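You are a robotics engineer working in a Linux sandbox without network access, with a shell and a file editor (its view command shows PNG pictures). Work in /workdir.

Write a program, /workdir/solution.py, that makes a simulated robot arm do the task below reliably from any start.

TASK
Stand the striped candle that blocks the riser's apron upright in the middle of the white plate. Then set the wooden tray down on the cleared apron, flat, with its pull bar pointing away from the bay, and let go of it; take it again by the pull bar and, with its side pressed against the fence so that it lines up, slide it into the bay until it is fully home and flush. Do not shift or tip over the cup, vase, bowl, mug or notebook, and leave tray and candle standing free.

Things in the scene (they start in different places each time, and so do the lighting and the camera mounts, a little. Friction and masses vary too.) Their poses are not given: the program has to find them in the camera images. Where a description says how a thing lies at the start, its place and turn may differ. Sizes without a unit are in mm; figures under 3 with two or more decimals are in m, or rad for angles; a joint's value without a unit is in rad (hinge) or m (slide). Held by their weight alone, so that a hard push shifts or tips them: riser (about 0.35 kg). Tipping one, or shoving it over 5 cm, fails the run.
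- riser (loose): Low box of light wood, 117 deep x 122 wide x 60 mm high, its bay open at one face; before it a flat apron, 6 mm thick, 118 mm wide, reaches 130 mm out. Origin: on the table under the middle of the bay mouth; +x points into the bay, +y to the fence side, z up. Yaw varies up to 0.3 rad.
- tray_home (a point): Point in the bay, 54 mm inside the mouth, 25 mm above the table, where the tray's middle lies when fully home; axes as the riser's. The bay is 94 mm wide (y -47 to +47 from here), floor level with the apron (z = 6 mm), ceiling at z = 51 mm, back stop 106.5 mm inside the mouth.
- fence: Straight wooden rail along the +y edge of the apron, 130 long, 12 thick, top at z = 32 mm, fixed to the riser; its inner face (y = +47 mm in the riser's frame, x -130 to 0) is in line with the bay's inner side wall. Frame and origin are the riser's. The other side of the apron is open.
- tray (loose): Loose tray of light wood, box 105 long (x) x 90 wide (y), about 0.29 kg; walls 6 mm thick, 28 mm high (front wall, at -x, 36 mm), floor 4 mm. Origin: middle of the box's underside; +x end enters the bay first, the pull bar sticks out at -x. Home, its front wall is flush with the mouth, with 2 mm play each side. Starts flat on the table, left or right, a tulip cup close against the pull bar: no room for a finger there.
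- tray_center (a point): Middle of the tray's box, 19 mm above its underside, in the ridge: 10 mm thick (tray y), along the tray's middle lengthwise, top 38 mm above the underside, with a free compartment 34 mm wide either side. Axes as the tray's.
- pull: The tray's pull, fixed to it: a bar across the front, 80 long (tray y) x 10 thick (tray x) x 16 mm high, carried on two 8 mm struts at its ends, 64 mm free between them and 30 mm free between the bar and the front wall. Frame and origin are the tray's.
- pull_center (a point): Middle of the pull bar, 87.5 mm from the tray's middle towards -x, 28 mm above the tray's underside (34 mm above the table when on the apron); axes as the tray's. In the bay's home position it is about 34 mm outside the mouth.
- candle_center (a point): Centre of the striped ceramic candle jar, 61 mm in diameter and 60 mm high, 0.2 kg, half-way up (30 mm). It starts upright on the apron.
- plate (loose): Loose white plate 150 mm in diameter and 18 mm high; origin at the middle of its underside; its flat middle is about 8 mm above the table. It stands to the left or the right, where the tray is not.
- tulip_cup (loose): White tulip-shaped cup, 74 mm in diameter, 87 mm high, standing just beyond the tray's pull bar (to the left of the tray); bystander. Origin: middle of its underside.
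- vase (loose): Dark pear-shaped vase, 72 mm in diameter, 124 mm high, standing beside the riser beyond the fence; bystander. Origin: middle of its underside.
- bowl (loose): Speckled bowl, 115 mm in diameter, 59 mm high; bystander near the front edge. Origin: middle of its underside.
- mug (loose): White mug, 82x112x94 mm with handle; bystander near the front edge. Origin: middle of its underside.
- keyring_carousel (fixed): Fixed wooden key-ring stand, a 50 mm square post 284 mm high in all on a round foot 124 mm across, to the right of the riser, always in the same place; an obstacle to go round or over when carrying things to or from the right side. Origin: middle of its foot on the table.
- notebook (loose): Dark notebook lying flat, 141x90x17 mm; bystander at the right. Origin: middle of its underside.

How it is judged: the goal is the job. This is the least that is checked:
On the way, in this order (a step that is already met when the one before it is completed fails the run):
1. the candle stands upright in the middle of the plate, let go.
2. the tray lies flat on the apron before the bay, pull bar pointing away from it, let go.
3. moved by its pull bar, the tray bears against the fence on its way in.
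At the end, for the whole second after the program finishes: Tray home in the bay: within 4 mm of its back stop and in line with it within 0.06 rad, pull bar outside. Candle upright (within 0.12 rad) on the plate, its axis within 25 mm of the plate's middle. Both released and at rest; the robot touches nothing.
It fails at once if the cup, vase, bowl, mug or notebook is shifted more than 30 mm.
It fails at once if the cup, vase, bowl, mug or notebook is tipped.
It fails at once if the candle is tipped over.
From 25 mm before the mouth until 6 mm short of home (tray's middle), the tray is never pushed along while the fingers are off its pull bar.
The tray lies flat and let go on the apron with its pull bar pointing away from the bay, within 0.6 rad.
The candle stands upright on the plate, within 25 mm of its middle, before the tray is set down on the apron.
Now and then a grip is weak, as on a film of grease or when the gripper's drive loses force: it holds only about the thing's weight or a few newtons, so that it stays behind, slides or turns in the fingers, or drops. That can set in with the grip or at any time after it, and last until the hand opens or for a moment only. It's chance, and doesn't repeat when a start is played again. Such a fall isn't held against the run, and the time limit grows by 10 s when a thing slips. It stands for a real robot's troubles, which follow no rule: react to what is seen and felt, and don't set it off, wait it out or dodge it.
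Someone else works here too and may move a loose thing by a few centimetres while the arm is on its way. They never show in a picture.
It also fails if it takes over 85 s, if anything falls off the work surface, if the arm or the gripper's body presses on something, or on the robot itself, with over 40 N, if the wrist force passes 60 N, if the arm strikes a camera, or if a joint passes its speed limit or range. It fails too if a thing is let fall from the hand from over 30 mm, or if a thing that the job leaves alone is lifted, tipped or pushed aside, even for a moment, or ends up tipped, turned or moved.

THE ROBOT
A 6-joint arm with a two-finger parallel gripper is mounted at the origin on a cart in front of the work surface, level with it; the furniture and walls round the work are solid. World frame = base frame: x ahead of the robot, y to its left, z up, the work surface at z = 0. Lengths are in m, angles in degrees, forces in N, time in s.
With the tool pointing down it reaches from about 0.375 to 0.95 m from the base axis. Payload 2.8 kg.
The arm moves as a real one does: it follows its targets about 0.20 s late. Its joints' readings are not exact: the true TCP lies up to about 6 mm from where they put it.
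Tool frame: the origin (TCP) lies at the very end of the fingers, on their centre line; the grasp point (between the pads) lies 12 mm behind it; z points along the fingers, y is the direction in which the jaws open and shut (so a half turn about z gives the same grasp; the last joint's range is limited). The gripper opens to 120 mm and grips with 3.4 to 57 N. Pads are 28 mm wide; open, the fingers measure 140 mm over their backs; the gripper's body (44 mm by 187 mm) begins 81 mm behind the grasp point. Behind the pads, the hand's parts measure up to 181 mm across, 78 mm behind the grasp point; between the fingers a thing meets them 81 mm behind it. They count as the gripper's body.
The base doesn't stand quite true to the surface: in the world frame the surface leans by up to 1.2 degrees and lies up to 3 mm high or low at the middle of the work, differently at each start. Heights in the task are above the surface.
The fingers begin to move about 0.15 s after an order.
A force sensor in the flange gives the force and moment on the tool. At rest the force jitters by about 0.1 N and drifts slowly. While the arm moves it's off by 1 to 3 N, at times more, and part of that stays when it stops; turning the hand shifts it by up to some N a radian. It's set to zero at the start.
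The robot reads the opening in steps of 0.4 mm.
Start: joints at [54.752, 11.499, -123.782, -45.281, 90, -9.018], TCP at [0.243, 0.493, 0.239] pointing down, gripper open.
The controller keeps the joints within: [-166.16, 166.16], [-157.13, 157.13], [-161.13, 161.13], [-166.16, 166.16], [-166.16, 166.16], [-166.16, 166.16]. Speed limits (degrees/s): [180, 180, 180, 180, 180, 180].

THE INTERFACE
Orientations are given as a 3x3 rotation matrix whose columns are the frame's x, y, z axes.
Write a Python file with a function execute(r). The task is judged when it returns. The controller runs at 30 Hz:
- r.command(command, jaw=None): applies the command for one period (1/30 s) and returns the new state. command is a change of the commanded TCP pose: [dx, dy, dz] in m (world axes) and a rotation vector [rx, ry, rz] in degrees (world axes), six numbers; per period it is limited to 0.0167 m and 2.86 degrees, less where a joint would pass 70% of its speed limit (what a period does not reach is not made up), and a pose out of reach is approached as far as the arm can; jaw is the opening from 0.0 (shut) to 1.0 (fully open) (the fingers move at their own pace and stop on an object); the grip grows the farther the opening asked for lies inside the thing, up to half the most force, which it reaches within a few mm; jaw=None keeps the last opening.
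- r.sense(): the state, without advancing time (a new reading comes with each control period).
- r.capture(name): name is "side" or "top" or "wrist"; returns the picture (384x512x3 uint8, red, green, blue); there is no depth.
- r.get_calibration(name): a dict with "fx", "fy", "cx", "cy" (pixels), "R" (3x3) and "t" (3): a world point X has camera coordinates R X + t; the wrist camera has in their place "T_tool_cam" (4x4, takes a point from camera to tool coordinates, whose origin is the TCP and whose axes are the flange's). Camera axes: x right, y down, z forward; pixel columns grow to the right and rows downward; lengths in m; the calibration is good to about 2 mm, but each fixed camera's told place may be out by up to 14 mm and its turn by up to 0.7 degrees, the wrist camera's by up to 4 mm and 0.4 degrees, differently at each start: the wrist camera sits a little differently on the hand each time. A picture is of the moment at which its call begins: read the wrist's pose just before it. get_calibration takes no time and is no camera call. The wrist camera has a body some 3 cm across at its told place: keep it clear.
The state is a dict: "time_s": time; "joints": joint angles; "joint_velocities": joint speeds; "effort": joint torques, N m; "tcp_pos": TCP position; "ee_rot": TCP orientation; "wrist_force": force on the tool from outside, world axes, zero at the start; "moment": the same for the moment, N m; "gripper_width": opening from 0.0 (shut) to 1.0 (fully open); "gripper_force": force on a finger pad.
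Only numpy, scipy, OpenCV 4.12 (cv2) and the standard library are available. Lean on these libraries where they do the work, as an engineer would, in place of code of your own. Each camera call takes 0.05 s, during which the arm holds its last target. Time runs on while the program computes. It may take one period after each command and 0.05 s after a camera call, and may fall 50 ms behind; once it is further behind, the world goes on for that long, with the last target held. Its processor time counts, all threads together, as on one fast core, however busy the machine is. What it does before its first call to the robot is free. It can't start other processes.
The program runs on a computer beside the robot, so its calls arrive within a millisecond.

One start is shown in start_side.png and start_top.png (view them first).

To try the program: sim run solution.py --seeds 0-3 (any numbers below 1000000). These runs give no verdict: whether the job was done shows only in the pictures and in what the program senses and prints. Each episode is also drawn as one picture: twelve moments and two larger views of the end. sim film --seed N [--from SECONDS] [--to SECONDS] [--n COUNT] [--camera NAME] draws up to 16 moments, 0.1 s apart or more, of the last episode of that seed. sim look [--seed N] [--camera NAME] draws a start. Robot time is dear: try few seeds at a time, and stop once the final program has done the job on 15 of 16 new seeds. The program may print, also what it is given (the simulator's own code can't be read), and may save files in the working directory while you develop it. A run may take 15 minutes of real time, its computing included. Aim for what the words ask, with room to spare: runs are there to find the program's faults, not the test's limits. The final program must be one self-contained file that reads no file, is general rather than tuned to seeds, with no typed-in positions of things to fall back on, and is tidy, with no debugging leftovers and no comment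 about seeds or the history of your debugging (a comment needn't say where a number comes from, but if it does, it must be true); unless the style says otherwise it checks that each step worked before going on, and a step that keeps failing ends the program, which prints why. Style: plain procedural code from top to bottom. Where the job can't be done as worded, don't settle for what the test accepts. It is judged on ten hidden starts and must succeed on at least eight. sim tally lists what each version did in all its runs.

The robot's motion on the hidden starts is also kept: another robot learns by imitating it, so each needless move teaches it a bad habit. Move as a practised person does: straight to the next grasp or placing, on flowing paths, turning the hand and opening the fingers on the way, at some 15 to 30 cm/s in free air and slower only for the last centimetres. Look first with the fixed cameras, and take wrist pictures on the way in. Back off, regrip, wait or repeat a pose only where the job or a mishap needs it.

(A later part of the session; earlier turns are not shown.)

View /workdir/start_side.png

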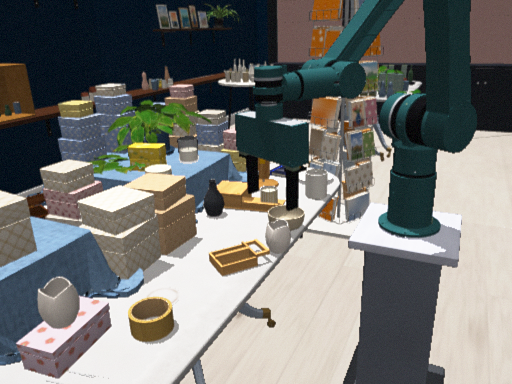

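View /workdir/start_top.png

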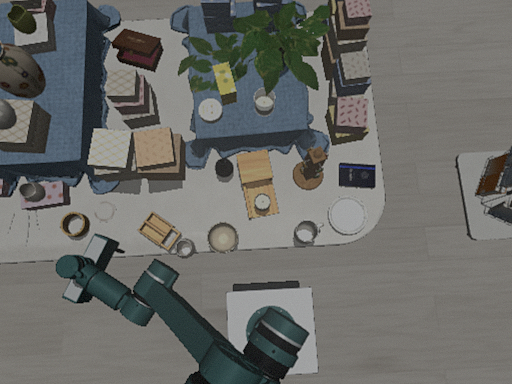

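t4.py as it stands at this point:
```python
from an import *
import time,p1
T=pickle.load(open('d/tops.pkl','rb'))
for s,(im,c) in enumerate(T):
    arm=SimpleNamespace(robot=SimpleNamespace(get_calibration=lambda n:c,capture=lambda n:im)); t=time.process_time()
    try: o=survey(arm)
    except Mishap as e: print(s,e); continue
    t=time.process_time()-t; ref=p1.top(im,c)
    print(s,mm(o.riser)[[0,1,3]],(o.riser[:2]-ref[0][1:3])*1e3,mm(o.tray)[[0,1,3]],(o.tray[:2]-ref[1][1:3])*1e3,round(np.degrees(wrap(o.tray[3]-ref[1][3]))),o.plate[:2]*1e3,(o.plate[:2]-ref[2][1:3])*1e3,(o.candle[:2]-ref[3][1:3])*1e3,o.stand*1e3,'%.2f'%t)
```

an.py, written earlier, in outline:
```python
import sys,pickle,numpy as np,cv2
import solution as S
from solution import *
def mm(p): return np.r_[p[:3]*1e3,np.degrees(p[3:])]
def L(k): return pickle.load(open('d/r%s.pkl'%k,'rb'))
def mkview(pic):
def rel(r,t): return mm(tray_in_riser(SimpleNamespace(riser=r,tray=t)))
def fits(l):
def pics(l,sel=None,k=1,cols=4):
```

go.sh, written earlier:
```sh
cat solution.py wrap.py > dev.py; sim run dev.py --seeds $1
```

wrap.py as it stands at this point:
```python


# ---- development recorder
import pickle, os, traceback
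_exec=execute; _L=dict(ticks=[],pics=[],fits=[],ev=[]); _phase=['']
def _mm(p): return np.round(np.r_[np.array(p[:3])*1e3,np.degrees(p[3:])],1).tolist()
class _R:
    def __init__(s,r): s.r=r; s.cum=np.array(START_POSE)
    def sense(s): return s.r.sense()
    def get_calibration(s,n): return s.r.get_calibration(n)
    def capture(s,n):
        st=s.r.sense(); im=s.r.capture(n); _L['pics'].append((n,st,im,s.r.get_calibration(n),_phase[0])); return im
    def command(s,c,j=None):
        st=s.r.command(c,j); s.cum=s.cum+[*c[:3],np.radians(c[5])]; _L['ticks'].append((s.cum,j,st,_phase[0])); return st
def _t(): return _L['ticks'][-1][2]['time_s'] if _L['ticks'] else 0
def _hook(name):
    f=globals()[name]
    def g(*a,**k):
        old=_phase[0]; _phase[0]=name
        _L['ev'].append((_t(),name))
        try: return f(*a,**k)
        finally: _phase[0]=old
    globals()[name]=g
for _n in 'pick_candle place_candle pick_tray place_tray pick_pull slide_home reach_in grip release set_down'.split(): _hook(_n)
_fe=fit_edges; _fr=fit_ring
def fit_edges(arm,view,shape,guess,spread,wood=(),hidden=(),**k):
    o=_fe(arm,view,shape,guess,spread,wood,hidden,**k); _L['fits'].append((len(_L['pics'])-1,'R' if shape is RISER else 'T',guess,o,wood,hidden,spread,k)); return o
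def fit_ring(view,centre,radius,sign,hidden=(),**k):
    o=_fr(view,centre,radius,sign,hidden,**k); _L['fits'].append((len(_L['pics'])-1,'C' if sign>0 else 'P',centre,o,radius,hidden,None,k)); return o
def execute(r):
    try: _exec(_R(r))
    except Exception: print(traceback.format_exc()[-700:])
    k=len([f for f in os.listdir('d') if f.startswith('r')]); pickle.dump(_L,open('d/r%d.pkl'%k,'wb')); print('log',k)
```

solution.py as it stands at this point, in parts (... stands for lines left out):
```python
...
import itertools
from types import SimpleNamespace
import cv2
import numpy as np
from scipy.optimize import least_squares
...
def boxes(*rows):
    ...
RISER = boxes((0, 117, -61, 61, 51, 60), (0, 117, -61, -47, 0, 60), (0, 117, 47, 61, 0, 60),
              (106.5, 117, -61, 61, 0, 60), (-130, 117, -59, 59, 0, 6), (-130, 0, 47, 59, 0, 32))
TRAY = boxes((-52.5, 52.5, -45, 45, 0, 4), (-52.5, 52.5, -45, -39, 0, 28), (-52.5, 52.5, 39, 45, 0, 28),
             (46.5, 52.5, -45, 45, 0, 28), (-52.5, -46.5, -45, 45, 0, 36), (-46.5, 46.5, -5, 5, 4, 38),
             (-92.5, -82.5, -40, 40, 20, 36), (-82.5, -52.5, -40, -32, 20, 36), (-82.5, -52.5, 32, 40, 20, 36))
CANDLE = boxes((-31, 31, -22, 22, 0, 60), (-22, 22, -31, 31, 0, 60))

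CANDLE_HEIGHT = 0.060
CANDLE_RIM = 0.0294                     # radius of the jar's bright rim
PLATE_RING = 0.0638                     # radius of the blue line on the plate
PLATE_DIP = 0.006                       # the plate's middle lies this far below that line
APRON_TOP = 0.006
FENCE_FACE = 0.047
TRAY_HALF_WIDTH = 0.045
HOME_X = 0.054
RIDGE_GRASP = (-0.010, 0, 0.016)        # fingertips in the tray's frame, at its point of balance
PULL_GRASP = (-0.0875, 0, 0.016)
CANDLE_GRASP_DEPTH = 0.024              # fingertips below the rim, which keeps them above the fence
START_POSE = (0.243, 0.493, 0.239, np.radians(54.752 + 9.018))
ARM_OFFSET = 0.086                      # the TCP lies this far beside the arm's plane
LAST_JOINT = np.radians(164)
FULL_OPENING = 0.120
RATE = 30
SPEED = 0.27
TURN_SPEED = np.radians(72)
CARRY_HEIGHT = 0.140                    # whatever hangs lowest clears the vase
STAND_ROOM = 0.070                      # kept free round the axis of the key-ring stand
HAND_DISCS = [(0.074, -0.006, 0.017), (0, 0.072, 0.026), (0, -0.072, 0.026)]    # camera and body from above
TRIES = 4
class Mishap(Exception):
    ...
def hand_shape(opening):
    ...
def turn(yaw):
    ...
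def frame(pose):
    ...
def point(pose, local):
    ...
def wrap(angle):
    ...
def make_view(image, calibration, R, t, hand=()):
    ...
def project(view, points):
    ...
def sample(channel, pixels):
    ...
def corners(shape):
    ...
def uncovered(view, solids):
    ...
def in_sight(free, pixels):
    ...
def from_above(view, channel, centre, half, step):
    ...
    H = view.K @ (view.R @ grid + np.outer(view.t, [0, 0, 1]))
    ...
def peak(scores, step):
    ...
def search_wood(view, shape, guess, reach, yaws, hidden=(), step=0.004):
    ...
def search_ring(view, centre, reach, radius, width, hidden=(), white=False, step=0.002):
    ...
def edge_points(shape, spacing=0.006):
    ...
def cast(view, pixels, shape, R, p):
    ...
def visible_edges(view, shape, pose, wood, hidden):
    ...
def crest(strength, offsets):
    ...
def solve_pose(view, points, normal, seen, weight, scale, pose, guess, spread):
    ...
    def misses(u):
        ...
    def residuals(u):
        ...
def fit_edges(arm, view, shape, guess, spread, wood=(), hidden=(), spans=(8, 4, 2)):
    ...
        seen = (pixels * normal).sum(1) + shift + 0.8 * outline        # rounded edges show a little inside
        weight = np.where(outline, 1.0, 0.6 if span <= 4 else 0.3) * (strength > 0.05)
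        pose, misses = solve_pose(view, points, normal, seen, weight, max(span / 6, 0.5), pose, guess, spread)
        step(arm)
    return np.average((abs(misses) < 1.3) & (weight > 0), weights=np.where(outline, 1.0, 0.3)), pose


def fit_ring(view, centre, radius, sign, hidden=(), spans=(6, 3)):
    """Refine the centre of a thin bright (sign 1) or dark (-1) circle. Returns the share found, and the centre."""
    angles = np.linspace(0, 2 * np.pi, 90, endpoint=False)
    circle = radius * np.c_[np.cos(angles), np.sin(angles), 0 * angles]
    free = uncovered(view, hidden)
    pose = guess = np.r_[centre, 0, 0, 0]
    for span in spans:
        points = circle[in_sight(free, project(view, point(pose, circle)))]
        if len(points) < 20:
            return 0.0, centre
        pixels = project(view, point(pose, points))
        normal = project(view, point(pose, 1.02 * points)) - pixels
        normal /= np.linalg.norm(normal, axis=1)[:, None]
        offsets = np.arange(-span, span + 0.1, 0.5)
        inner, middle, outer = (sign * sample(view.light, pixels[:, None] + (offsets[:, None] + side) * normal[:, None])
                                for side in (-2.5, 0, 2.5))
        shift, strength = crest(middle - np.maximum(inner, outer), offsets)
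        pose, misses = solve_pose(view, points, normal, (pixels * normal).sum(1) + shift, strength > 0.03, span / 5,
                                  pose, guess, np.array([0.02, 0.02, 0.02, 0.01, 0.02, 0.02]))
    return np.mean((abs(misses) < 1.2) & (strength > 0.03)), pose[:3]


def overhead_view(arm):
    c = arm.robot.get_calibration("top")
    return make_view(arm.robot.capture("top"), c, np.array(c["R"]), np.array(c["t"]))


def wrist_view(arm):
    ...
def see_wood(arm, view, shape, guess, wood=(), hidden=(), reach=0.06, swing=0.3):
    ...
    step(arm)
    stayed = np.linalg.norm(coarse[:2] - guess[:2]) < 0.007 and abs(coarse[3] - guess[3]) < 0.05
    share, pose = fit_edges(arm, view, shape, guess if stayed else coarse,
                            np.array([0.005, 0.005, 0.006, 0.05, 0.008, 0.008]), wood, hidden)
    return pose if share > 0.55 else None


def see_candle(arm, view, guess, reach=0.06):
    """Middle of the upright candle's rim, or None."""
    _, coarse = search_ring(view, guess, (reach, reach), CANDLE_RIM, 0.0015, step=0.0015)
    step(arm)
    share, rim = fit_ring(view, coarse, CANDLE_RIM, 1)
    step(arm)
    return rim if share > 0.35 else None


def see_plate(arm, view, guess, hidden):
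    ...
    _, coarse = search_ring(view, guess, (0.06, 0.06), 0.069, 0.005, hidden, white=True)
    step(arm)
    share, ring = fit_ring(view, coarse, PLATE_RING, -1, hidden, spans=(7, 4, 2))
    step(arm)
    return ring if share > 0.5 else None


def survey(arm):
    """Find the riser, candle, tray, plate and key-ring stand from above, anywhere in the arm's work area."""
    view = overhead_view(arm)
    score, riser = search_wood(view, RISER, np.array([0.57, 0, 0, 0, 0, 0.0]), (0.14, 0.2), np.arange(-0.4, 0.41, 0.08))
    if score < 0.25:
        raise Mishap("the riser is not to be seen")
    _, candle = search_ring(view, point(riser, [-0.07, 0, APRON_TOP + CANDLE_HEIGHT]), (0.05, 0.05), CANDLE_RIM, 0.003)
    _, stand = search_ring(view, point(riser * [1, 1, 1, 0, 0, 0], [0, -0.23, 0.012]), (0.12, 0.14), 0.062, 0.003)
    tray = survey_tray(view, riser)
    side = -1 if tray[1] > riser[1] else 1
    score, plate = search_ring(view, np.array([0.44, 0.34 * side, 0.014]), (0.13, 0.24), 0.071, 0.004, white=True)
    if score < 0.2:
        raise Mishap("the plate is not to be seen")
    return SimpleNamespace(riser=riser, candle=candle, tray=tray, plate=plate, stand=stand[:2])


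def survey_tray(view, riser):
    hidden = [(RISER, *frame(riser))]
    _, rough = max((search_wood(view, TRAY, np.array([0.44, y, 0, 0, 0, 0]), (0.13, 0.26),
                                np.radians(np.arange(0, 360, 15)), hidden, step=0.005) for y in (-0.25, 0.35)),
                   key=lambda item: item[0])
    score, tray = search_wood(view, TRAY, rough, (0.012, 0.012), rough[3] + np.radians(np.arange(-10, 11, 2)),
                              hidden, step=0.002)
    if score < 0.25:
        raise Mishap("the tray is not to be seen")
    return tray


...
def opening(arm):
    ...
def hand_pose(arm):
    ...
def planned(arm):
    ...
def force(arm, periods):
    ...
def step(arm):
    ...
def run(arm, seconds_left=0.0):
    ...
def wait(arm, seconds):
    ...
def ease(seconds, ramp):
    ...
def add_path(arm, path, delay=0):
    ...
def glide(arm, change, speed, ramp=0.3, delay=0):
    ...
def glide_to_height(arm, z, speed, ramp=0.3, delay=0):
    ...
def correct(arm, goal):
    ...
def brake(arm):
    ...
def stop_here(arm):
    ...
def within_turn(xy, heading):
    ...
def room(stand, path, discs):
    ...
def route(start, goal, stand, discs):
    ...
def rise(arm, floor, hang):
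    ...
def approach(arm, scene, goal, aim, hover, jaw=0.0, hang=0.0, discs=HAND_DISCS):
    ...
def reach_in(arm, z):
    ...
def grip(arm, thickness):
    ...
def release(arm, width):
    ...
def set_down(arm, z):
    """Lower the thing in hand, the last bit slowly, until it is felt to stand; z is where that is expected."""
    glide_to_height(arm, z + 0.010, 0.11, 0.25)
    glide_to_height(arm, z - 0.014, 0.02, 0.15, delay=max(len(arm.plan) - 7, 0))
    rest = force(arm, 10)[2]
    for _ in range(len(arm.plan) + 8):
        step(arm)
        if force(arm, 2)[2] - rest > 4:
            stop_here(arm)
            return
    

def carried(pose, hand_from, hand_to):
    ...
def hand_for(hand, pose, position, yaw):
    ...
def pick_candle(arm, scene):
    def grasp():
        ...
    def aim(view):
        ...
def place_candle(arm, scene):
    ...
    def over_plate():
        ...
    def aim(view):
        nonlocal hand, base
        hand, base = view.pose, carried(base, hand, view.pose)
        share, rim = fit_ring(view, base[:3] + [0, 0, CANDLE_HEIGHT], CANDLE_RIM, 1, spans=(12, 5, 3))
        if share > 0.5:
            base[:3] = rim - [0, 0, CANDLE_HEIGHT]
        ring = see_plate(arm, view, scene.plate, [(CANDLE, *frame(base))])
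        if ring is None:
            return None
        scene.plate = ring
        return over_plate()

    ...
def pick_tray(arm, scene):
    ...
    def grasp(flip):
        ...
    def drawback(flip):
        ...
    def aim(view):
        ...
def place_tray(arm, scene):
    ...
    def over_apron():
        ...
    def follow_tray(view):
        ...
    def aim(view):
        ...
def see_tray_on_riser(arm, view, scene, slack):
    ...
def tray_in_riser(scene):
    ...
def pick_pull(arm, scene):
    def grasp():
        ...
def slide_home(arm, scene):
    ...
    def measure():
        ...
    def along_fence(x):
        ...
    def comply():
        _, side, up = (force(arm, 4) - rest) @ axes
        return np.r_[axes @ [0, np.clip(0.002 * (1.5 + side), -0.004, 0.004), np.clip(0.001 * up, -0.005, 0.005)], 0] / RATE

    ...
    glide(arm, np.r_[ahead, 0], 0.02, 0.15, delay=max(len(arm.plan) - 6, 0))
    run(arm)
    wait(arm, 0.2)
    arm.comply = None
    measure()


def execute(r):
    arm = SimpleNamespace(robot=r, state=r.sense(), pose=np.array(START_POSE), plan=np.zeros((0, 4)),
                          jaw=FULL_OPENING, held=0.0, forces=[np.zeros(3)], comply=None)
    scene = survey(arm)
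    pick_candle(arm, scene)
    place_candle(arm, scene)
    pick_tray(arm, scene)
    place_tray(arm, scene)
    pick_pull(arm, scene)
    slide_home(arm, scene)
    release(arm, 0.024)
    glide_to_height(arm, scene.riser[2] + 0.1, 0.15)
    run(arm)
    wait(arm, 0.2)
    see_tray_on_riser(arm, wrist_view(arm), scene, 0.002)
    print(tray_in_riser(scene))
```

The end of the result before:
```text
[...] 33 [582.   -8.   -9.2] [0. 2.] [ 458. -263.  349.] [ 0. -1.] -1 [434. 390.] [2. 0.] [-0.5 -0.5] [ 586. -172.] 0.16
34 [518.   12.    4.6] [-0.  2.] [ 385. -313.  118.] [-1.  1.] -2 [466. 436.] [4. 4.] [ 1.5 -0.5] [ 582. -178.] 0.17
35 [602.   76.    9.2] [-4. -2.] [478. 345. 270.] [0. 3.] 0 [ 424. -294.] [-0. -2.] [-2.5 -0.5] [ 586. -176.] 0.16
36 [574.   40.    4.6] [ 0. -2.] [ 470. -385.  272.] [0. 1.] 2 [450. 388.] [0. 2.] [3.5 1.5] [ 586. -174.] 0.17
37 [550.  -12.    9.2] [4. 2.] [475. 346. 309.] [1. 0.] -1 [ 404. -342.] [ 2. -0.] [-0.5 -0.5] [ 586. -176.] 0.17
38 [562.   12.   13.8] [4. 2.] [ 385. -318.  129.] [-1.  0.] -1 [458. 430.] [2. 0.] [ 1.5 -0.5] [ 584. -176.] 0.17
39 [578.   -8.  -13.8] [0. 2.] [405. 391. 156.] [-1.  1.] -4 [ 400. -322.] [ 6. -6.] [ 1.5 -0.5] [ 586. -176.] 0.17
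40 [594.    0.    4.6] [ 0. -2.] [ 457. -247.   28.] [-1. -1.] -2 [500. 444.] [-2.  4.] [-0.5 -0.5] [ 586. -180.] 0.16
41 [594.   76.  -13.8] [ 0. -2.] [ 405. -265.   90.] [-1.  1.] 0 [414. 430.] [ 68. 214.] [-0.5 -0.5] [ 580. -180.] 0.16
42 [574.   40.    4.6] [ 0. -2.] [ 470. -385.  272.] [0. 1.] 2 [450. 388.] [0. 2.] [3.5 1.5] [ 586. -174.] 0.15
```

```bash
cd /workdir; python3 - <<'E'
s=open('solution.py').read()
s=s.replace('''
CANDLE_HEIGHT =''','''STAND = boxes((-62, 62, -40, 40, 0, 15), (-40, 40, -62, 62, 0, 15), (-35, 35, -35, 35, 0, 284))

CANDLE_HEIGHT =''',1)
s=s.replace("tray = survey_tray(view, riser)","tray = survey_tray(view, riser, stand[:2])").replace('''def survey_tray(view, riser):
    hidden = [(RISER, *frame(riser))]''','''def survey_tray(view, riser, stand):
    hidden = [(RISER, *frame(riser)), (STAND, np.eye(3), np.r_[stand, 0])]''')
open('solution.py','w').write(s)
E
python3 t4.py | sed -n '5p;41p'; sh go.sh 0; python3 an.py 0
```

View /workdir/a.png

```text
4 [542.   -8.    4.6] [-0. -2.] [ 399. -298.   83.] [-3.  0.] 3 [442. 350.] [ 2. -4.] [-0.5 -2.5] [ 562. -174.] 0.14
40 [594.    0.    4.6] [ 0. -2.] [ 457. -247.   28.] [-1. -1.] -2 [500. 444.] [-2.  4.] [-0.5 -0.5] [ 586. -180.] 0.17
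seed 0: ran (9.97 s, 0.2 s of it while the program computed)
  peaks (forces smoothed over 0.04 s; joint_speed as a share of its limit): {'wrist_N': 17.26, 'joint_speed': 0.23}
  printed:
    Traceback (most recent call last):
      File "/workdir/dev.py", line 821, in execute
        try: _exec(_R(r))
             ~~~~~^^^^^^^
      File "/workdir/dev.py", line 780, in execute
        place_candle(arm, scene)
        ~~~~~~~~~~~~^^^^^^^^^^^^
      File "/workdir/dev.py", line 811, in g
        try: return f(*a,**k)
                    ~^^^^^^^^
      File "/workdir/dev.py", line 630, in place_candle
        raise Mishap("the candle does not stand in the middle of the plate")
    program.Mishap: the candle does not stand in the middle of the plate
    
    log 0
seed 0 drawn, picture: /workdir/pics/film_10_0.png
1 run
pick_candle@0.0 reach_in@3.1 grip@3.8 place_candle@4.2 set_down@6.8 release@8.0
1 2.1 pick_candl z169 C 0.48 [496.6  19.4  66.9] d [ 0.4 -0.   0.9] 
1 2.1 pick_candl z169 R 0.87 [582.3  24.   -2.6   2.6  -0.1   0.3] d [-3.7  0.  -2.6 -2. ] 
2 2.8 pick_candl z137 C 0.36 [494.9  19.9  66. ] d [-3.2  0.5 -0.9] 
2 2.8 pick_candl z137 R 0.93 [579.   25.6  -1.7   2.5  -0.1   0.2] d [ 8.7  1.6  0.9 -0.1] 
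3 5.8 place_cand z173 C 0.50 [ 416.6 -143.   199.4] d [ 1.3 -1.9  1.6] 
3 5.8 place_cand z173 P 1.00 [ 438.5 -273.6   10.7] d [-5.5  0.4 -3.3] 
4 6.7 place_cand z138 C 0.52 [ 440.2 -274.   164. ] d [ 1.4 -2.   1.5] 
4 6.7 place_cand z138 P 1.00 [ 438.6 -272.9   10.7] d [ 4.1 -1.3  0. ] 
5 8.5 place_cand z 43 C 0.02 [ 447.6 -272.6   66.2] d [-3.7 -0.6 -0.1]
```

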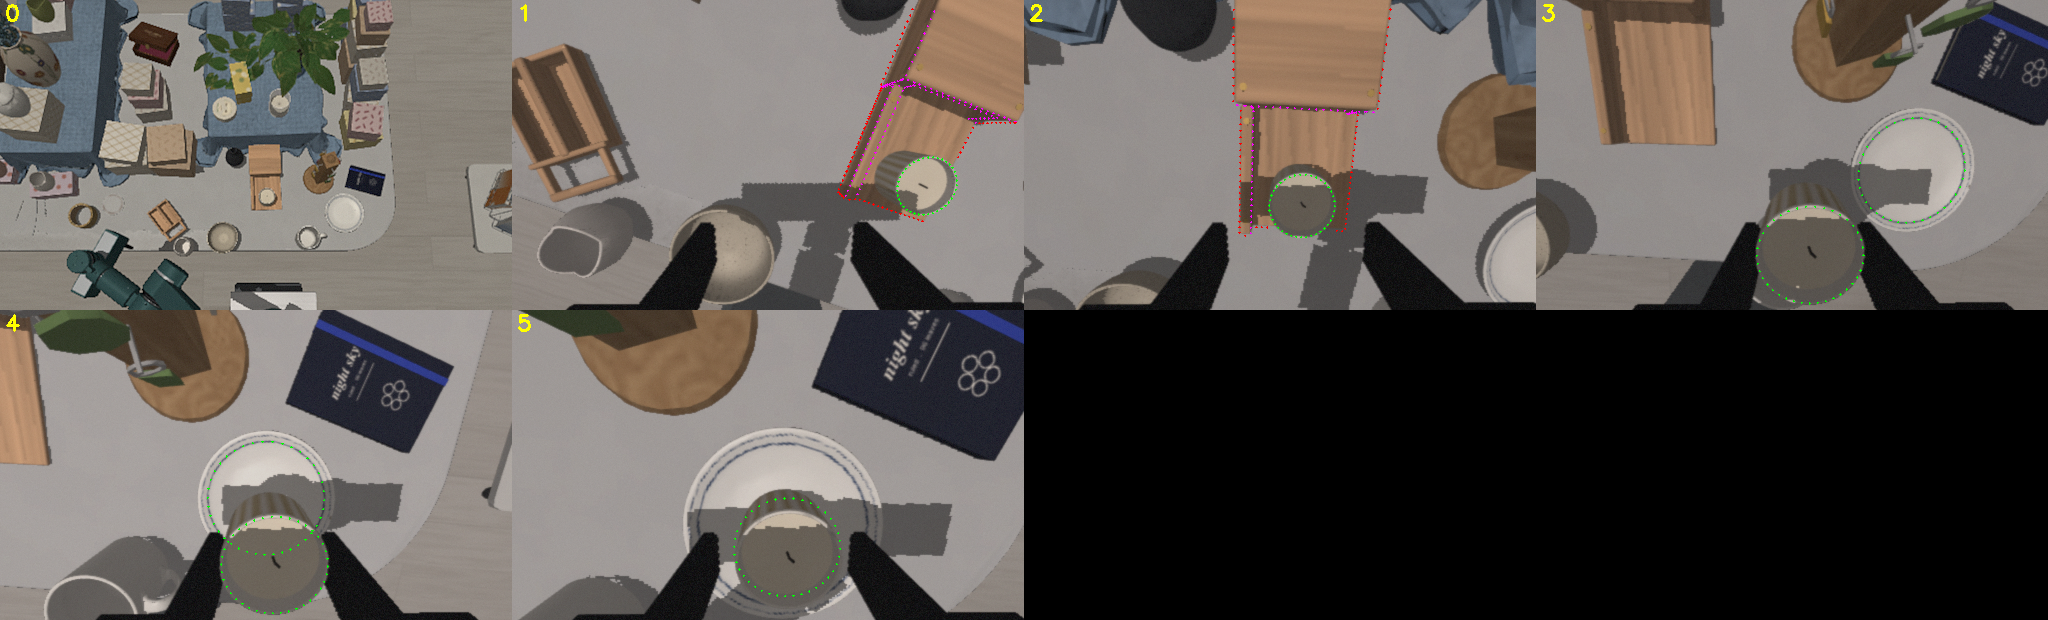

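```bash
cd /workdir; python3 - <<'E'
from an import *
l=L(0); ticks(l,3.3,4.4,2); ticks(l,7.2,8.6)
O=[]
for i,(x,y) in ((1,(415,185)),(2,(278,205)),(4,(274,240)),(5,(274,240))):
    v=mkview(l['pics'][i]); c=lambda a:cv2.resize(a[y-65:y+65,x-65:x+65],None,fx=3.8,fy=3.8,interpolation=cv2.INTER_CUBIC)
    g=lambda a:np.repeat(np.clip(a,0,255)[...,None],3,2).astype('u1')
    O.append(np.vstack([c(np.clip(l['pics'][i][2]*1.5,0,255).astype('u1')),c(g(v.yellow*400+60)),c(g((v.light-cv2.GaussianBlur(v.light,(0,0),3))*1500+128))]))
cv2.imwrite('a.png',np.hstack(O)[...,::-1])
E
```

View /workdir/a.png

```text
3.32 reach_in [494.9  19.9  77.6   2.5] [ 3.5 -0.3 12.9] F [ 3.2 -3.4  0.2] w86.0 g0
3.38 reach_in [494.9  19.9  71.3   2.5] [ 4.2 -0.4 16.4] F [ 3.5 -3.   0.5] w86.0 g0
3.45 reach_in [494.9  19.9  65.    2.5] [ 3.9 -0.4 18.2] F [ 3.2 -2.9  1.7] w86.0 g0
3.52 reach_in [494.9  19.9  58.6   2.5] [ 2.4 -0.2 18.1] F [ 3.3 -2.6 -0.4] w86.0 g0
3.58 reach_in [494.9  19.9  52.3   2.5] [ 1.6 -0.1 17.9] F [ 3.6 -3.1  0.2] w86.0 g0
3.65 reach_in [494.9  19.9  46.6   2.5] [ 0.8 -0.  17.1] F [ 2.9 -2.5 -0.1] w86.0 g0
3.72 reach_in [494.9  19.9  43.1   2.5] [-0.3  0.2 13.9] F [ 3.3 -3.2 -0.6] w86.0 g0
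3.78 reach_in [494.9  19.9  42.    2.5] [-1.6  0.3  8.6] F [ 3.5 -3.5  0.3] w86.0 g0
3.85 grip [494.9  19.9  42.    2.5] [-2.8  0.5  3.7] F [ 3.1 -3.4  0.1] w86.0 g0
3.92 grip [494.9  19.9  42.    2.5] [-3.3  0.6  0.7] F [ 3.  -2.4 -0.9] w86.0 g0
3.98 grip [494.9  19.9  42.    2.5] [-2.3  0.4 -0.1] F [ 3.  -2.6  0.3] w84.8 g0
4.05 grip [494.9  19.9  42.    2.5] [-1.2  0.3 -0.2] F [ 3.2 -2.3 -0.2] w72.5 g0
4.12 grip [494.9  19.9  42.    2.5] [-0.6  0.3 -0.2] F [ 3.6 -4.3  0.6] w59.8 g29
4.18 place_can [494.9  19.9  42.    2.5] [-0.4  0.2 -0.3] F [ 2.3 -3.   1.4] w59.8 g28
4.25 place_can [494.9  19.9  43.7   2.5] [-0.2  0.2 -1.9] F [ 2.8 -2.8  1.8] w59.8 g28
4.32 place_can [494.9  19.9  49.1   2.5] [-0.1  0.2 -7.3] F [ 3.  -2.7  0.5] w59.8 g28
4.38 place_can [494.9  19.9  59.    2.5] [ -0.2   0.2 -17.2] F [ 3.5 -3.  -1.7] w59.8 g28
7.22 set_down [ 436.7 -270.7   60.3    5.7] [ 2.9 -2.9 19.9] F [ 3.  -2.1 -2.2] w59.8 g28
7.25 set_down [ 436.7 -270.7   56.9    5.7] [ 2.8 -2.8 20.1] F [ 3.  -3.1 -3.3] w59.8 g28
7.28 set_down [ 436.7 -270.7   53.9    5.7] [ 2.7 -2.6 19.8] F [ 3.7 -2.9 -2.3] w59.8 g28
7.32 set_down [ 436.7 -270.7   51.2    5.7] [ 2.6 -2.6 19.1] F [ 3.6 -2.8 -2. ] w59.8 g28
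7.35 set_down [ 436.7 -270.7   49.1    5.7] [ 2.3 -2.4 17.8] F [ 4.1 -2.8 -1.5] w59.8 g28
7.38 set_down [ 436.7 -270.7   47.5    5.7] [ 2.  -2.  15.8] F [ 3.9 -3.  -2.2] w59.8 g28
7.42 set_down [ 436.7 -270.7   46.5    5.7] [ 1.6 -1.6 13.3] F [ 2.4 -2.8 -2.7] w59.8 g28
7.45 set_down [ 436.7 -270.7   45.8    5.7] [ 1.2 -1.3 10.9] F [ 3.5 -2.6 -3.2] w59.8 g28
7.48 set_down [ 436.7 -270.7   45.2    5.7] [ 0.9 -1.1  8.8] F [ 3.6 -2.3 -2.7] w59.8 g28
7.52 set_down [ 436.7 -270.7   44.5    5.7] [ 0.7 -1.   7.2] F [ 3.7 -2.4 -2.7] w59.8 g28
7.55 set_down [ 436.7 -270.7   43.9    5.7] [ 0.6 -0.9  6.1] F [ 3.5 -2.  -2.6] w59.8 g28
7.58 set_down [ 436.7 -270.7   43.2    5.7] [ 0.6 -0.8  5.3] F [ 4.  -2.5 -3.1] w59.8 g28
7.62 set_down [ 436.7 -270.7   42.6    5.7] [ 0.5 -0.8  4.8] F [ 3.7 -2.4 -2.6] w59.8 g28
7.65 set_down [ 436.7 -270.7   41.9    5.7] [ 0.5 -0.8  4.5] F [ 3.5 -2.9 -2.4] w59.8 g28
7.68 set_down [ 436.7 -270.7   41.2    5.7] [ 0.5 -0.7  4.3] F [ 3.  -2.5 -2.2] w59.8 g28
7.72 set_down [ 436.7 -270.7   40.6    5.7] [ 0.5 -0.7  4.1] F [ 3.8 -2.3 -2.6] w59.8 g28
7.75 set_down [ 436.7 -270.7   39.9    5.7] [ 0.4 -0.7  4. ] F [ 3.4 -2.4 -2.5] w59.8 g28
7.78 set_down [ 436.7 -270.7   39.3    5.7] [ 0.3 -0.6  3.9] F [ 3.8 -1.8 -2.9] w59.8 g28
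7.82 set_down [ 436.7 -270.7   38.6    5.7] [ 0.3 -0.5  3.8] F [ 3.6 -2.7 -2.2] w59.8 g28
7.85 set_down [ 436.7 -270.7   38.     5.7] [ 0.2 -0.4  3.7] F [ 3.8 -2.8 -2. ] w59.8 g28
7.88 set_down [ 436.7 -270.7   37.3    5.7] [ 0.  -0.3  3.6] F [ 3.3 -2.8 -1.7] w59.8 g28
7.92 set_down [ 436.7 -270.7   36.6    5.7] [ 0.2 -0.3  3.9] F [ 2.6 -0.5  4.4] w59.8 g29
7.95 set_down [ 436.7 -270.7   36.     5.7] [ 0.7 -0.7  4.5] F [ 1.7 -1.7  5.4] w59.8 g29
7.98 release [ 436.7 -270.7   38.2    5.7] [ 1.2 -1.   2.2] F [ 0.5 -1.1 12.4] w59.8 g29
8.02 release [ 436.7 -270.7   40.5    5.7] [ 1.5 -1.2 -0. ] F [-0.3 -0.2 16.8] w59.8 g29
8.05 release [ 436.7 -270.7   40.5    5.7] [ 1.9 -1.4 -0. ] F [ 0.1  0.8 18.5] w59.8 g29
8.08 release [ 436.7 -270.7   40.5    5.7] [ 1.9 -1.4 -0. ] F [ 1.1  0.1 16. ] w59.8 g29
8.12 release [ 436.7 -270.7   40.5    5.7] [ 1.5 -1.6 -0.3] F [ 4.  -3.8  2.5] w60.9 g0
8.15 release [ 436.7 -270.7   40.5    5.7] [ 0.6 -0.6 -1.7] F [ 4.1 -2.4  0.1] w66.2 g0
8.18 release [ 436.7 -270.7   40.5    5.7] [-0.4 -0.2 -2.3] F [ 1.3 -2.2 -1.8] w73.3 g0
8.22 release [ 436.7 -270.7   40.5    5.7] [ 0.8 -0.8 -1.2] F [ 2.6 -2.3  0.3] w77.7 g0
8.25 place_can [ 436.7 -270.7   40.5    5.7] [ 1.6 -1.5 -0.6] F [ 4.4 -4.1  1.9] w80.0 g0
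8.28 place_can [ 436.7 -270.7   41.     5.7] [ 0.4 -0.9 -2. ] F [ 3.1 -2.9  0.4] w81.1 g0
8.32 place_can [ 436.7 -270.7   42.1    5.7] [-0.6  0.2 -4.4] F [ 2.6 -2.3 -0.8] w81.5 g0
8.35 place_can [ 436.7 -270.7   44.3    5.7] [-0.6  0.5 -6.6] F [ 3.1 -3.1  0.1] w81.9 g0
8.38 place_can [ 436.7 -270.7   47.5    5.7] [-0.4 -0.  -9.4] F [ 2.9 -2.9  0.4] w81.9 g0
8.42 place_can [ 436.7 -270.7   51.9    5.7] [ -0.4  -0.1 -13.2] F [ 2.8 -3.1 -0. ] w81.9 g0
8.45 place_can [ 436.7 -270.7   57.3    5.7] [ -0.5   0.2 -17.8] F [ 3.  -2.1 -0.4] w81.9 g0
8.48 place_can [ 436.7 -270.7   63.4    5.7] [ -0.4   0.2 -22.3] F [ 3.5 -2.7 -0.9] w81.9 g0
8.52 place_can [ 436.7 -270.7   69.8    5.7] [ -0.2  -0.3 -26.2] F [ 2.8 -3.2 -1.1] w81.9 g0
8.60 place_can [ 436.7 -270.7   76.4    5.7] [  0.2  -0.3 -23.2] F [ 3.6 -3.4 -1.5] w81.9 g0
```

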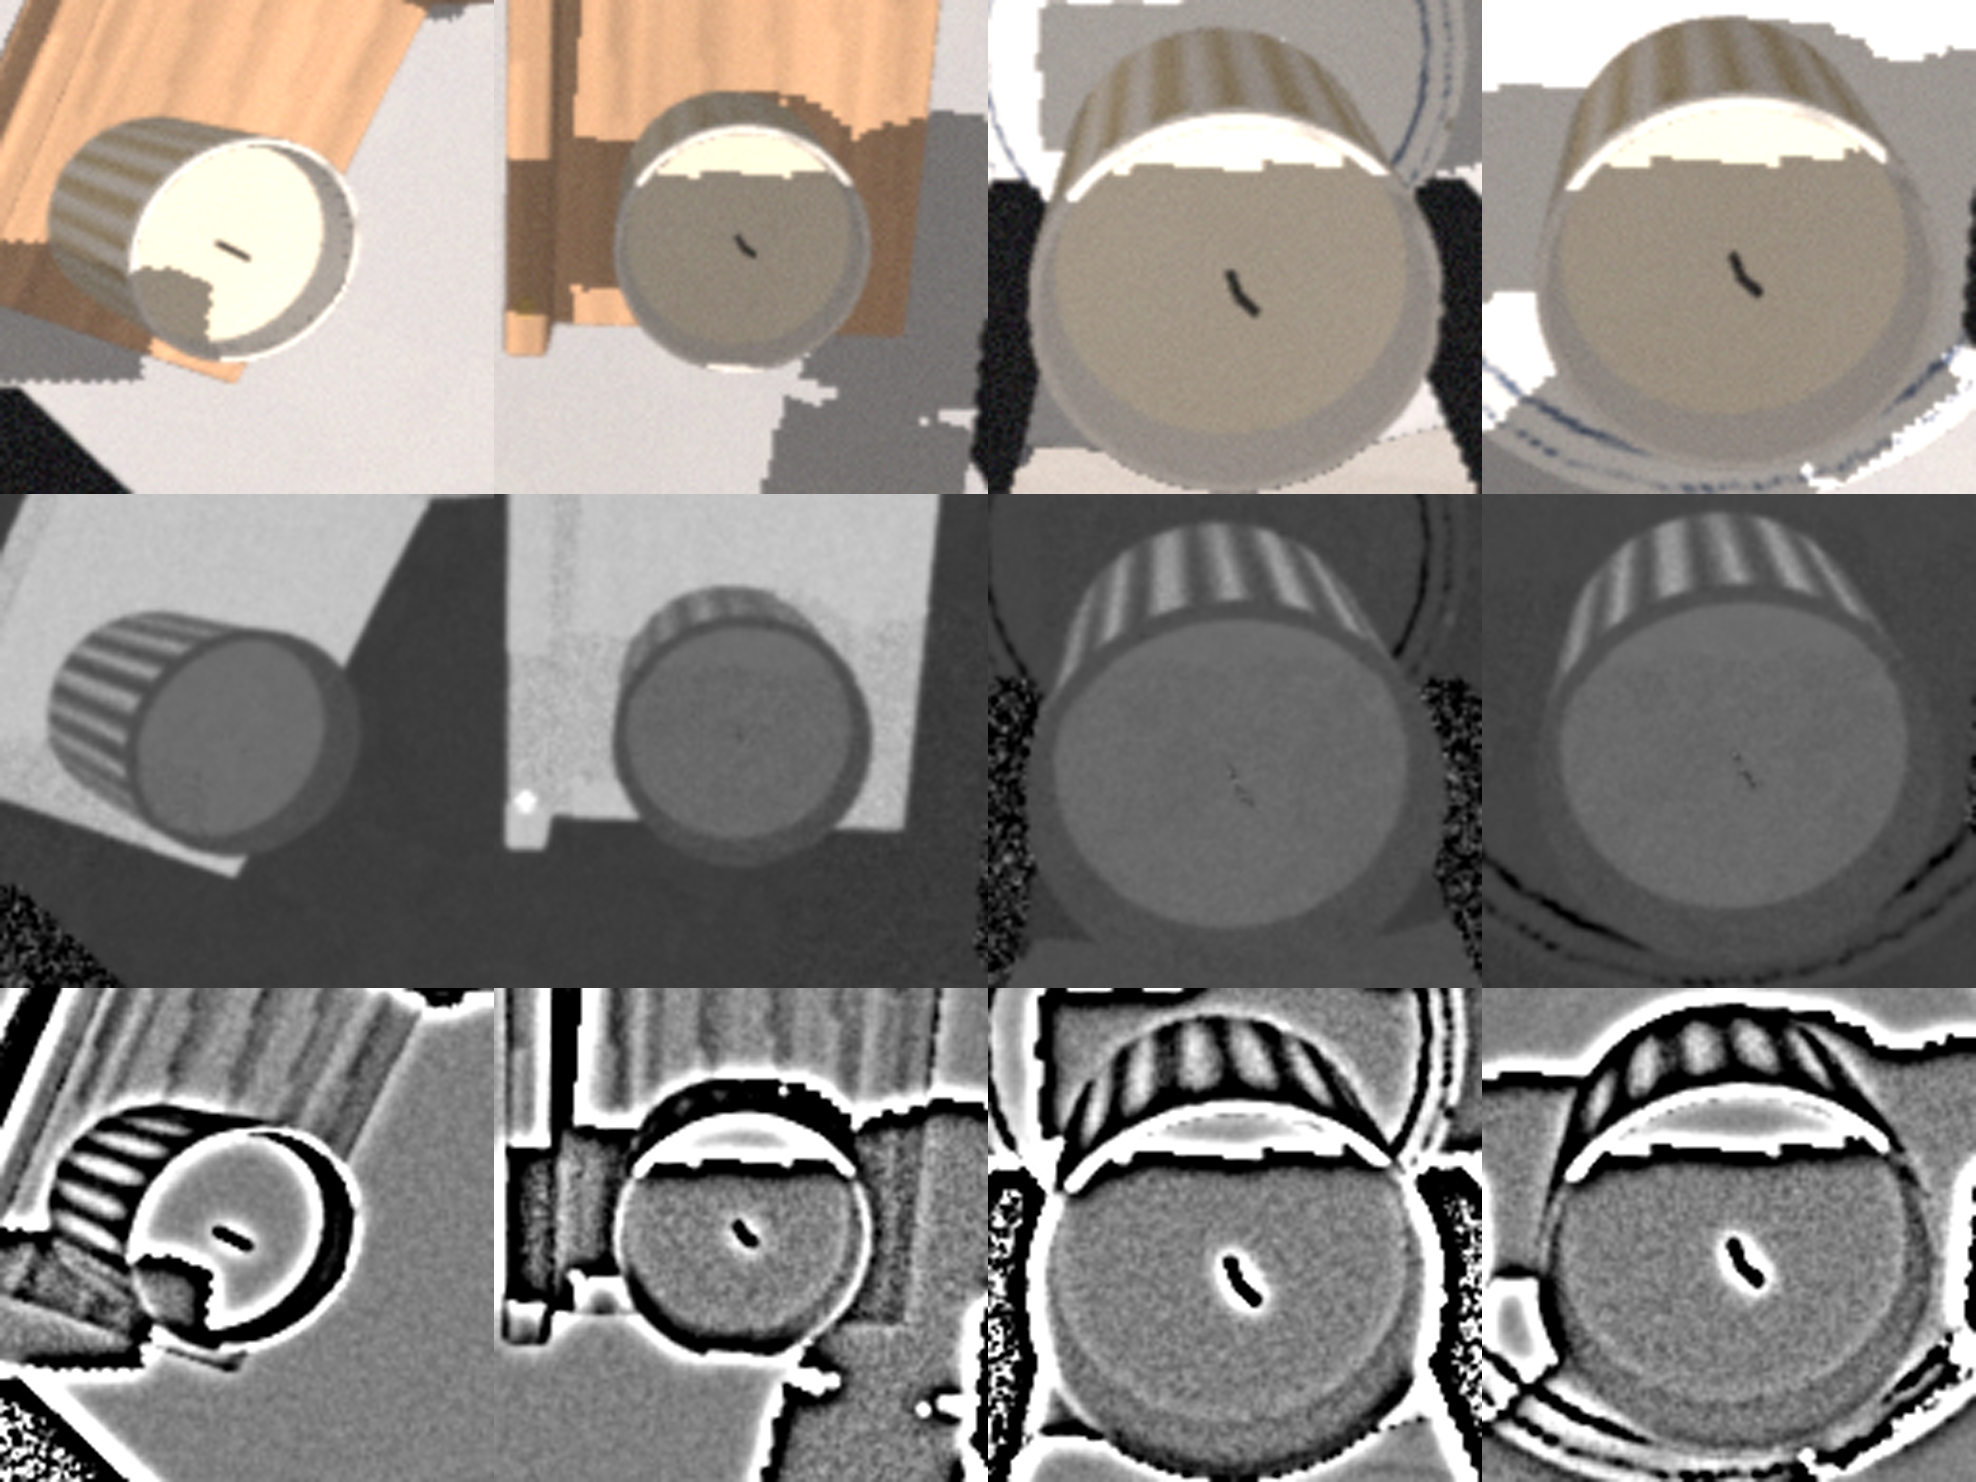

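```bash
cd /workdir; python3 - <<'E'
s=open('solution.py').read()
a=s.index('def fit_ring'); b=s.index('def overhead_view')
s=s[:a]+'''def bright_line(view, across):
    return across(view.light, 0) - np.maximum(across(view.light, -2.5), across(view.light, 2.5))


def dark_line(view, across):
    return np.minimum(across(view.light, -2.5), across(view.light, 2.5)) - across(view.light, 0)


def wax_edge(view, across):
    inner = across(view.yellow, -1)
    return (inner - across(view.yellow, 1)) * (inner < 0.33)


def fit_circles(view, centre, circles, hidden=(), spans=(6, 3)):
    """Refine the centre of a round thing from its circles, each given as radius, depth below centre and look.

    Returns the largest share that was found of any circle, and the centre."""
    angles = np.linspace(0, 2 * np.pi, 72, endpoint=False)
    spokes = np.c_[np.cos(angles), np.sin(angles), 0 * angles]
    free = uncovered(view, hidden)
    pose = guess = np.r_[centre, 0, 0, 0]
    for span in spans:
        offsets, parts = np.arange(-span, span + 0.1, 0.5), []
        for radius, depth, look in circles:
            points = radius * spokes
            far_side = spokes @ (view.eye - pose[:3]) < radius
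            points[far_side, 2] = -depth            # on the near side the rim stands before a sunken circle
            pixels = project(view, point(pose, points))
            normal = project(view, point(pose, points + 0.001 * spokes)) - pixels
            normal /= np.linalg.norm(normal, axis=1)[:, None]
            lines = pixels[:, None] + offsets[:, None] * normal[:, None]
            shift, strength = crest(look(view, lambda c, side: sample(c, lines + side * normal[:, None])), offsets)
            parts.append((points, normal, (pixels * normal).sum(1) + shift, strength > 0.03, in_sight(free, pixels)))
        points, normal, seen, found, shown = map(np.concatenate, zip(*parts))
        pose, misses = solve_pose(view, points, normal, seen, found & shown, span / 5, pose, guess,
                                  np.array([0.02, 0.02, 0.02, 0.01, 0.02, 0.02]))
    hits, shown = (flags.reshape(len(circles), -1).sum(1) for flags in (found & shown & (abs(misses) < 1.2), shown))
    return (hits / np.maximum(shown, 30)).max(), pose[:3]


'''+s[b:]
a=s.index('def see_candle'); b=s.index('def survey(')
s=s[:a]+'''def fit_candle(view, guess, spans=(8, 4, 2)):
    return fit_circles(view, guess, [(CANDLE_RIM, 0, bright_line), (WAX_RADIUS, WAX_DEPTH, wax_edge)], spans=spans)


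def see_candle(arm, view, guess, reach=0.06):
    """Middle of the upright candle's rim, or None."""
    _, coarse = search_ring(view, guess, (reach, reach), CANDLE_RIM, 0.0015, step=0.0015)
    step(arm)
    share, rim = max((fit_candle(view, start) for start in (coarse, guess)), key=lambda item: item[0])
    step(arm)
    return rim if share > 0.5 else None


def see_plate(arm, view, guess, hidden):
    """Middle of the plate's blue line, or None."""
    _, coarse = search_ring(view, guess, (0.06, 0.06), 0.069, 0.005, hidden, white=True)
    step(arm)
    share, ring = fit_circles(view, coarse, [(PLATE_RING, 0, dark_line)], hidden, spans=(7, 4, 2))
    step(arm)
    return ring if share > 0.5 else None


'''+s[b:]
s=s.replace("fit_ring(view, base[:3] + [0, 0, CANDLE_HEIGHT], CANDLE_RIM, 1, spans=(12, 5, 3))","fit_candle(view, base[:3] + [0, 0, CANDLE_HEIGHT], spans=(14, 6, 3))")
s=s.replace("PLATE_RING = 0.0638","WAX_RADIUS = 0.0280\nWAX_DEPTH = 0.009\nPLATE_RING = 0.0638")
s=s.replace('''z + 0.010, 0.11, 0.25)
    glide_to_height(arm, z - 0.014, 0.02, 0.15, delay=max(len(arm.plan) - 7, 0))''','''z + 0.006, 0.11, 0.25)
    glide_to_height(arm, z - 0.014, 0.013, 0.15, delay=max(len(arm.plan) - 7, 0))''')
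s=s.replace("np.clip(0.002 * (1.5 + side), -0.004, 0.004), np.clip(0.001 * up, -0.005, 0.005)","np.clip(0.001 * (1.8 + side), -0.003, 0.003), np.clip(0.0006 * up, -0.005, 0.005)")
open('solution.py','w').write(s)
w=open('wrap.py').read()
a=w.index('def fit_ring'); b=w.index('def execute')
w=w[:a]+'''def fit_circles(view,centre,circles,hidden=(),**k):
    o=_fr(view,centre,circles,hidden,**k); _L['fits'].append((len(_L['pics'])-1,'C' if len(circles)>1 else 'P',centre,o,circles[0][0],hidden,None,k)); return o
'''+w[b:]
open('wrap.py','w').write(w.replace('_fr=fit_ring','_fr=fit_circles'))
E
cat > t5.py <<'E'
from an import *
S.step=lambda a:None
l=L(0); log,pcs,c=pickle.load(open('d/ex.pkl','rb'))
D=[(mkview(l['pics'][i]),np.array(g)/1e3) for i,g in((1,(496.6,19.4,66.9)),(2,(495,20,66)),(3,(416.6,-143,199.4)),(4,(440.2,-274,164)),(5,(438,-274,65)))]+[(mkview(('w',s,im,c,0)),np.array([.4803,-.027,.066])) for s,im in pcs[:6]]
for r,d in ((.028,.009),(.0275,.009),(.028,.007),(.0275,.007),(.027,.007),(.028,.011)):
    print(r,d,[ '%.2f %.1f'%(o[0],(o[1]-g)[2]*1e3) for v,g in D for o in [fit_circles(v,g,[(r,d,wax_edge)],spans=(6,3,1.5))]])
rng=np.random.default_rng(0)
for v,g in D:
    o=[see_candle(None,v,g+np.r_[rng.uniform(-.04,.04,2),rng.uniform(-.008,.008)]) for _ in range(8)]
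    print('%.2f'%fit_candle(v,g)[0],*[None if x is None else np.round((x-g)*1e3) for x in o])
E
python3 t5.py
```

```text
0.028 0.009 ['1.00 -7.2', '1.00 -4.4', '1.00 -3.6', '1.00 -3.7', '1.00 -3.6', '0.56 3.8', '0.50 16.9', '0.82 -4.6', '0.89 -4.4', '0.94 -3.4', '0.90 -3.2']
0.0275 0.009 ['0.99 -2.0', '1.00 0.1', '1.00 -0.9', '1.00 -1.0', '1.00 -0.8', '0.57 8.6', '0.47 21.4', '0.82 0.6', '0.89 0.5', '0.94 0.6', '0.92 0.6']
0.028 0.007 ['1.00 -11.1', '1.00 -7.1', '1.00 -7.1', '1.00 -7.0', '0.99 -6.1', '0.56 1.9', '0.51 13.3', '0.82 -7.1', '0.89 -6.9', '0.93 -5.9', '0.90 -5.6']
0.0275 0.007 ['1.00 -6.1', '1.00 -2.6', '1.00 -4.3', '1.00 -4.3', '1.00 -3.3', '0.57 6.6', '0.53 18.2', '0.82 -2.0', '0.89 -2.0', '0.93 -1.9', '0.90 -1.8']
0.027 0.007 ['1.00 -1.0', '1.00 1.8', '1.00 -1.5', '1.00 -1.6', '1.00 -0.5', '0.57 11.4', '0.56 22.9', '0.82 3.1', '0.89 2.9', '0.93 2.1', '0.90 2.0']
0.028 0.011 ['0.99 -2.8', '1.00 -1.7', '1.00 -0.5', '1.00 -0.7', '1.00 -0.9', '0.56 5.9', '0.51 0.8', '0.81 -1.9', '0.89 -1.6', '0.94 -0.9', '0.90 -0.7']
0.99 [ 0. -2. -5.] [ 0. -2. -5.] [ 0. -2. -5.] [ 0. -2. -5.] [ 0. -2. -5.] [ 0. -2. -5.] [ 0. -2. -5.] [ 0. -2. -5.]
1.00 [ 0. -0. -3.] [ 0. -0. -3.] [ 0. -0. -4.] [ 0. -0. -3.] [ 0. -0. -3.] [ 0. -0. -3.] [ 0. -0. -3.] [ 0. -0. -3.]
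1.00 None [-1. -0. -4.] [ 50. -49.   1.] [ 50. -47.  -2.] [ 50. -49.   1.] [ 51. -49.   2.] None None
1.00 [39.  9. 15.] [-2.  0. -5.] None [-1.  0. -4.] [39.  9. 11.] None [39.  9. 11.] [42. 10. 16.]
1.00 None None None None None None None None
0.56 [ 1. -1.  6.] [ 1. -1.  5.] [ 1. -2.  5.] [ 1. -1.  5.] [ 1. -1.  5.] [ 1. -1.  5.] [ 1. -1.  5.] [ 1. -1.  5.]
0.56 [0. 1. 1.] [0. 1. 1.] [0. 1. 1.] [0. 1. 1.] [0. 1. 1.] [0. 1. 1.] [0. 1. 1.] [0. 1. 1.]
0.79 [ 0.  0. -0.] [ 0.  0. -0.] [ 0.  0. -0.] [ 0.  0. -0.] [ 0.  0. -0.] [ 0.  0. -0.] [ 0.  0. -0.] [ 0.  0. -0.]
0.90 [ 0. -0. -1.] [ 0. -0. -1.] [ 0. -0. -1.] [ 0. -0. -1.] [ 0. -0. -1.] [ 0. -0. -1.] [ 0. -0. -1.] [ 0. -0. -1.]
0.94 [ 0.  0. -2.] [ 0.  0. -2.] [ 0.  0. -2.] [ 0.  0. -2.] [ 0.  0. -2.] [ 0.  0. -2.] [ 0.  0. -2.] [ 0.  0. -2.]
0.90 [ 0.  0. -1.] [ 0.  0. -1.] [ 0.  0. -2.] [ 0.  0. -2.] [ 0.  0. -1.] [ 0.  0. -2.] [ 0.  0. -1.] [ 0.  0. -2.]
```

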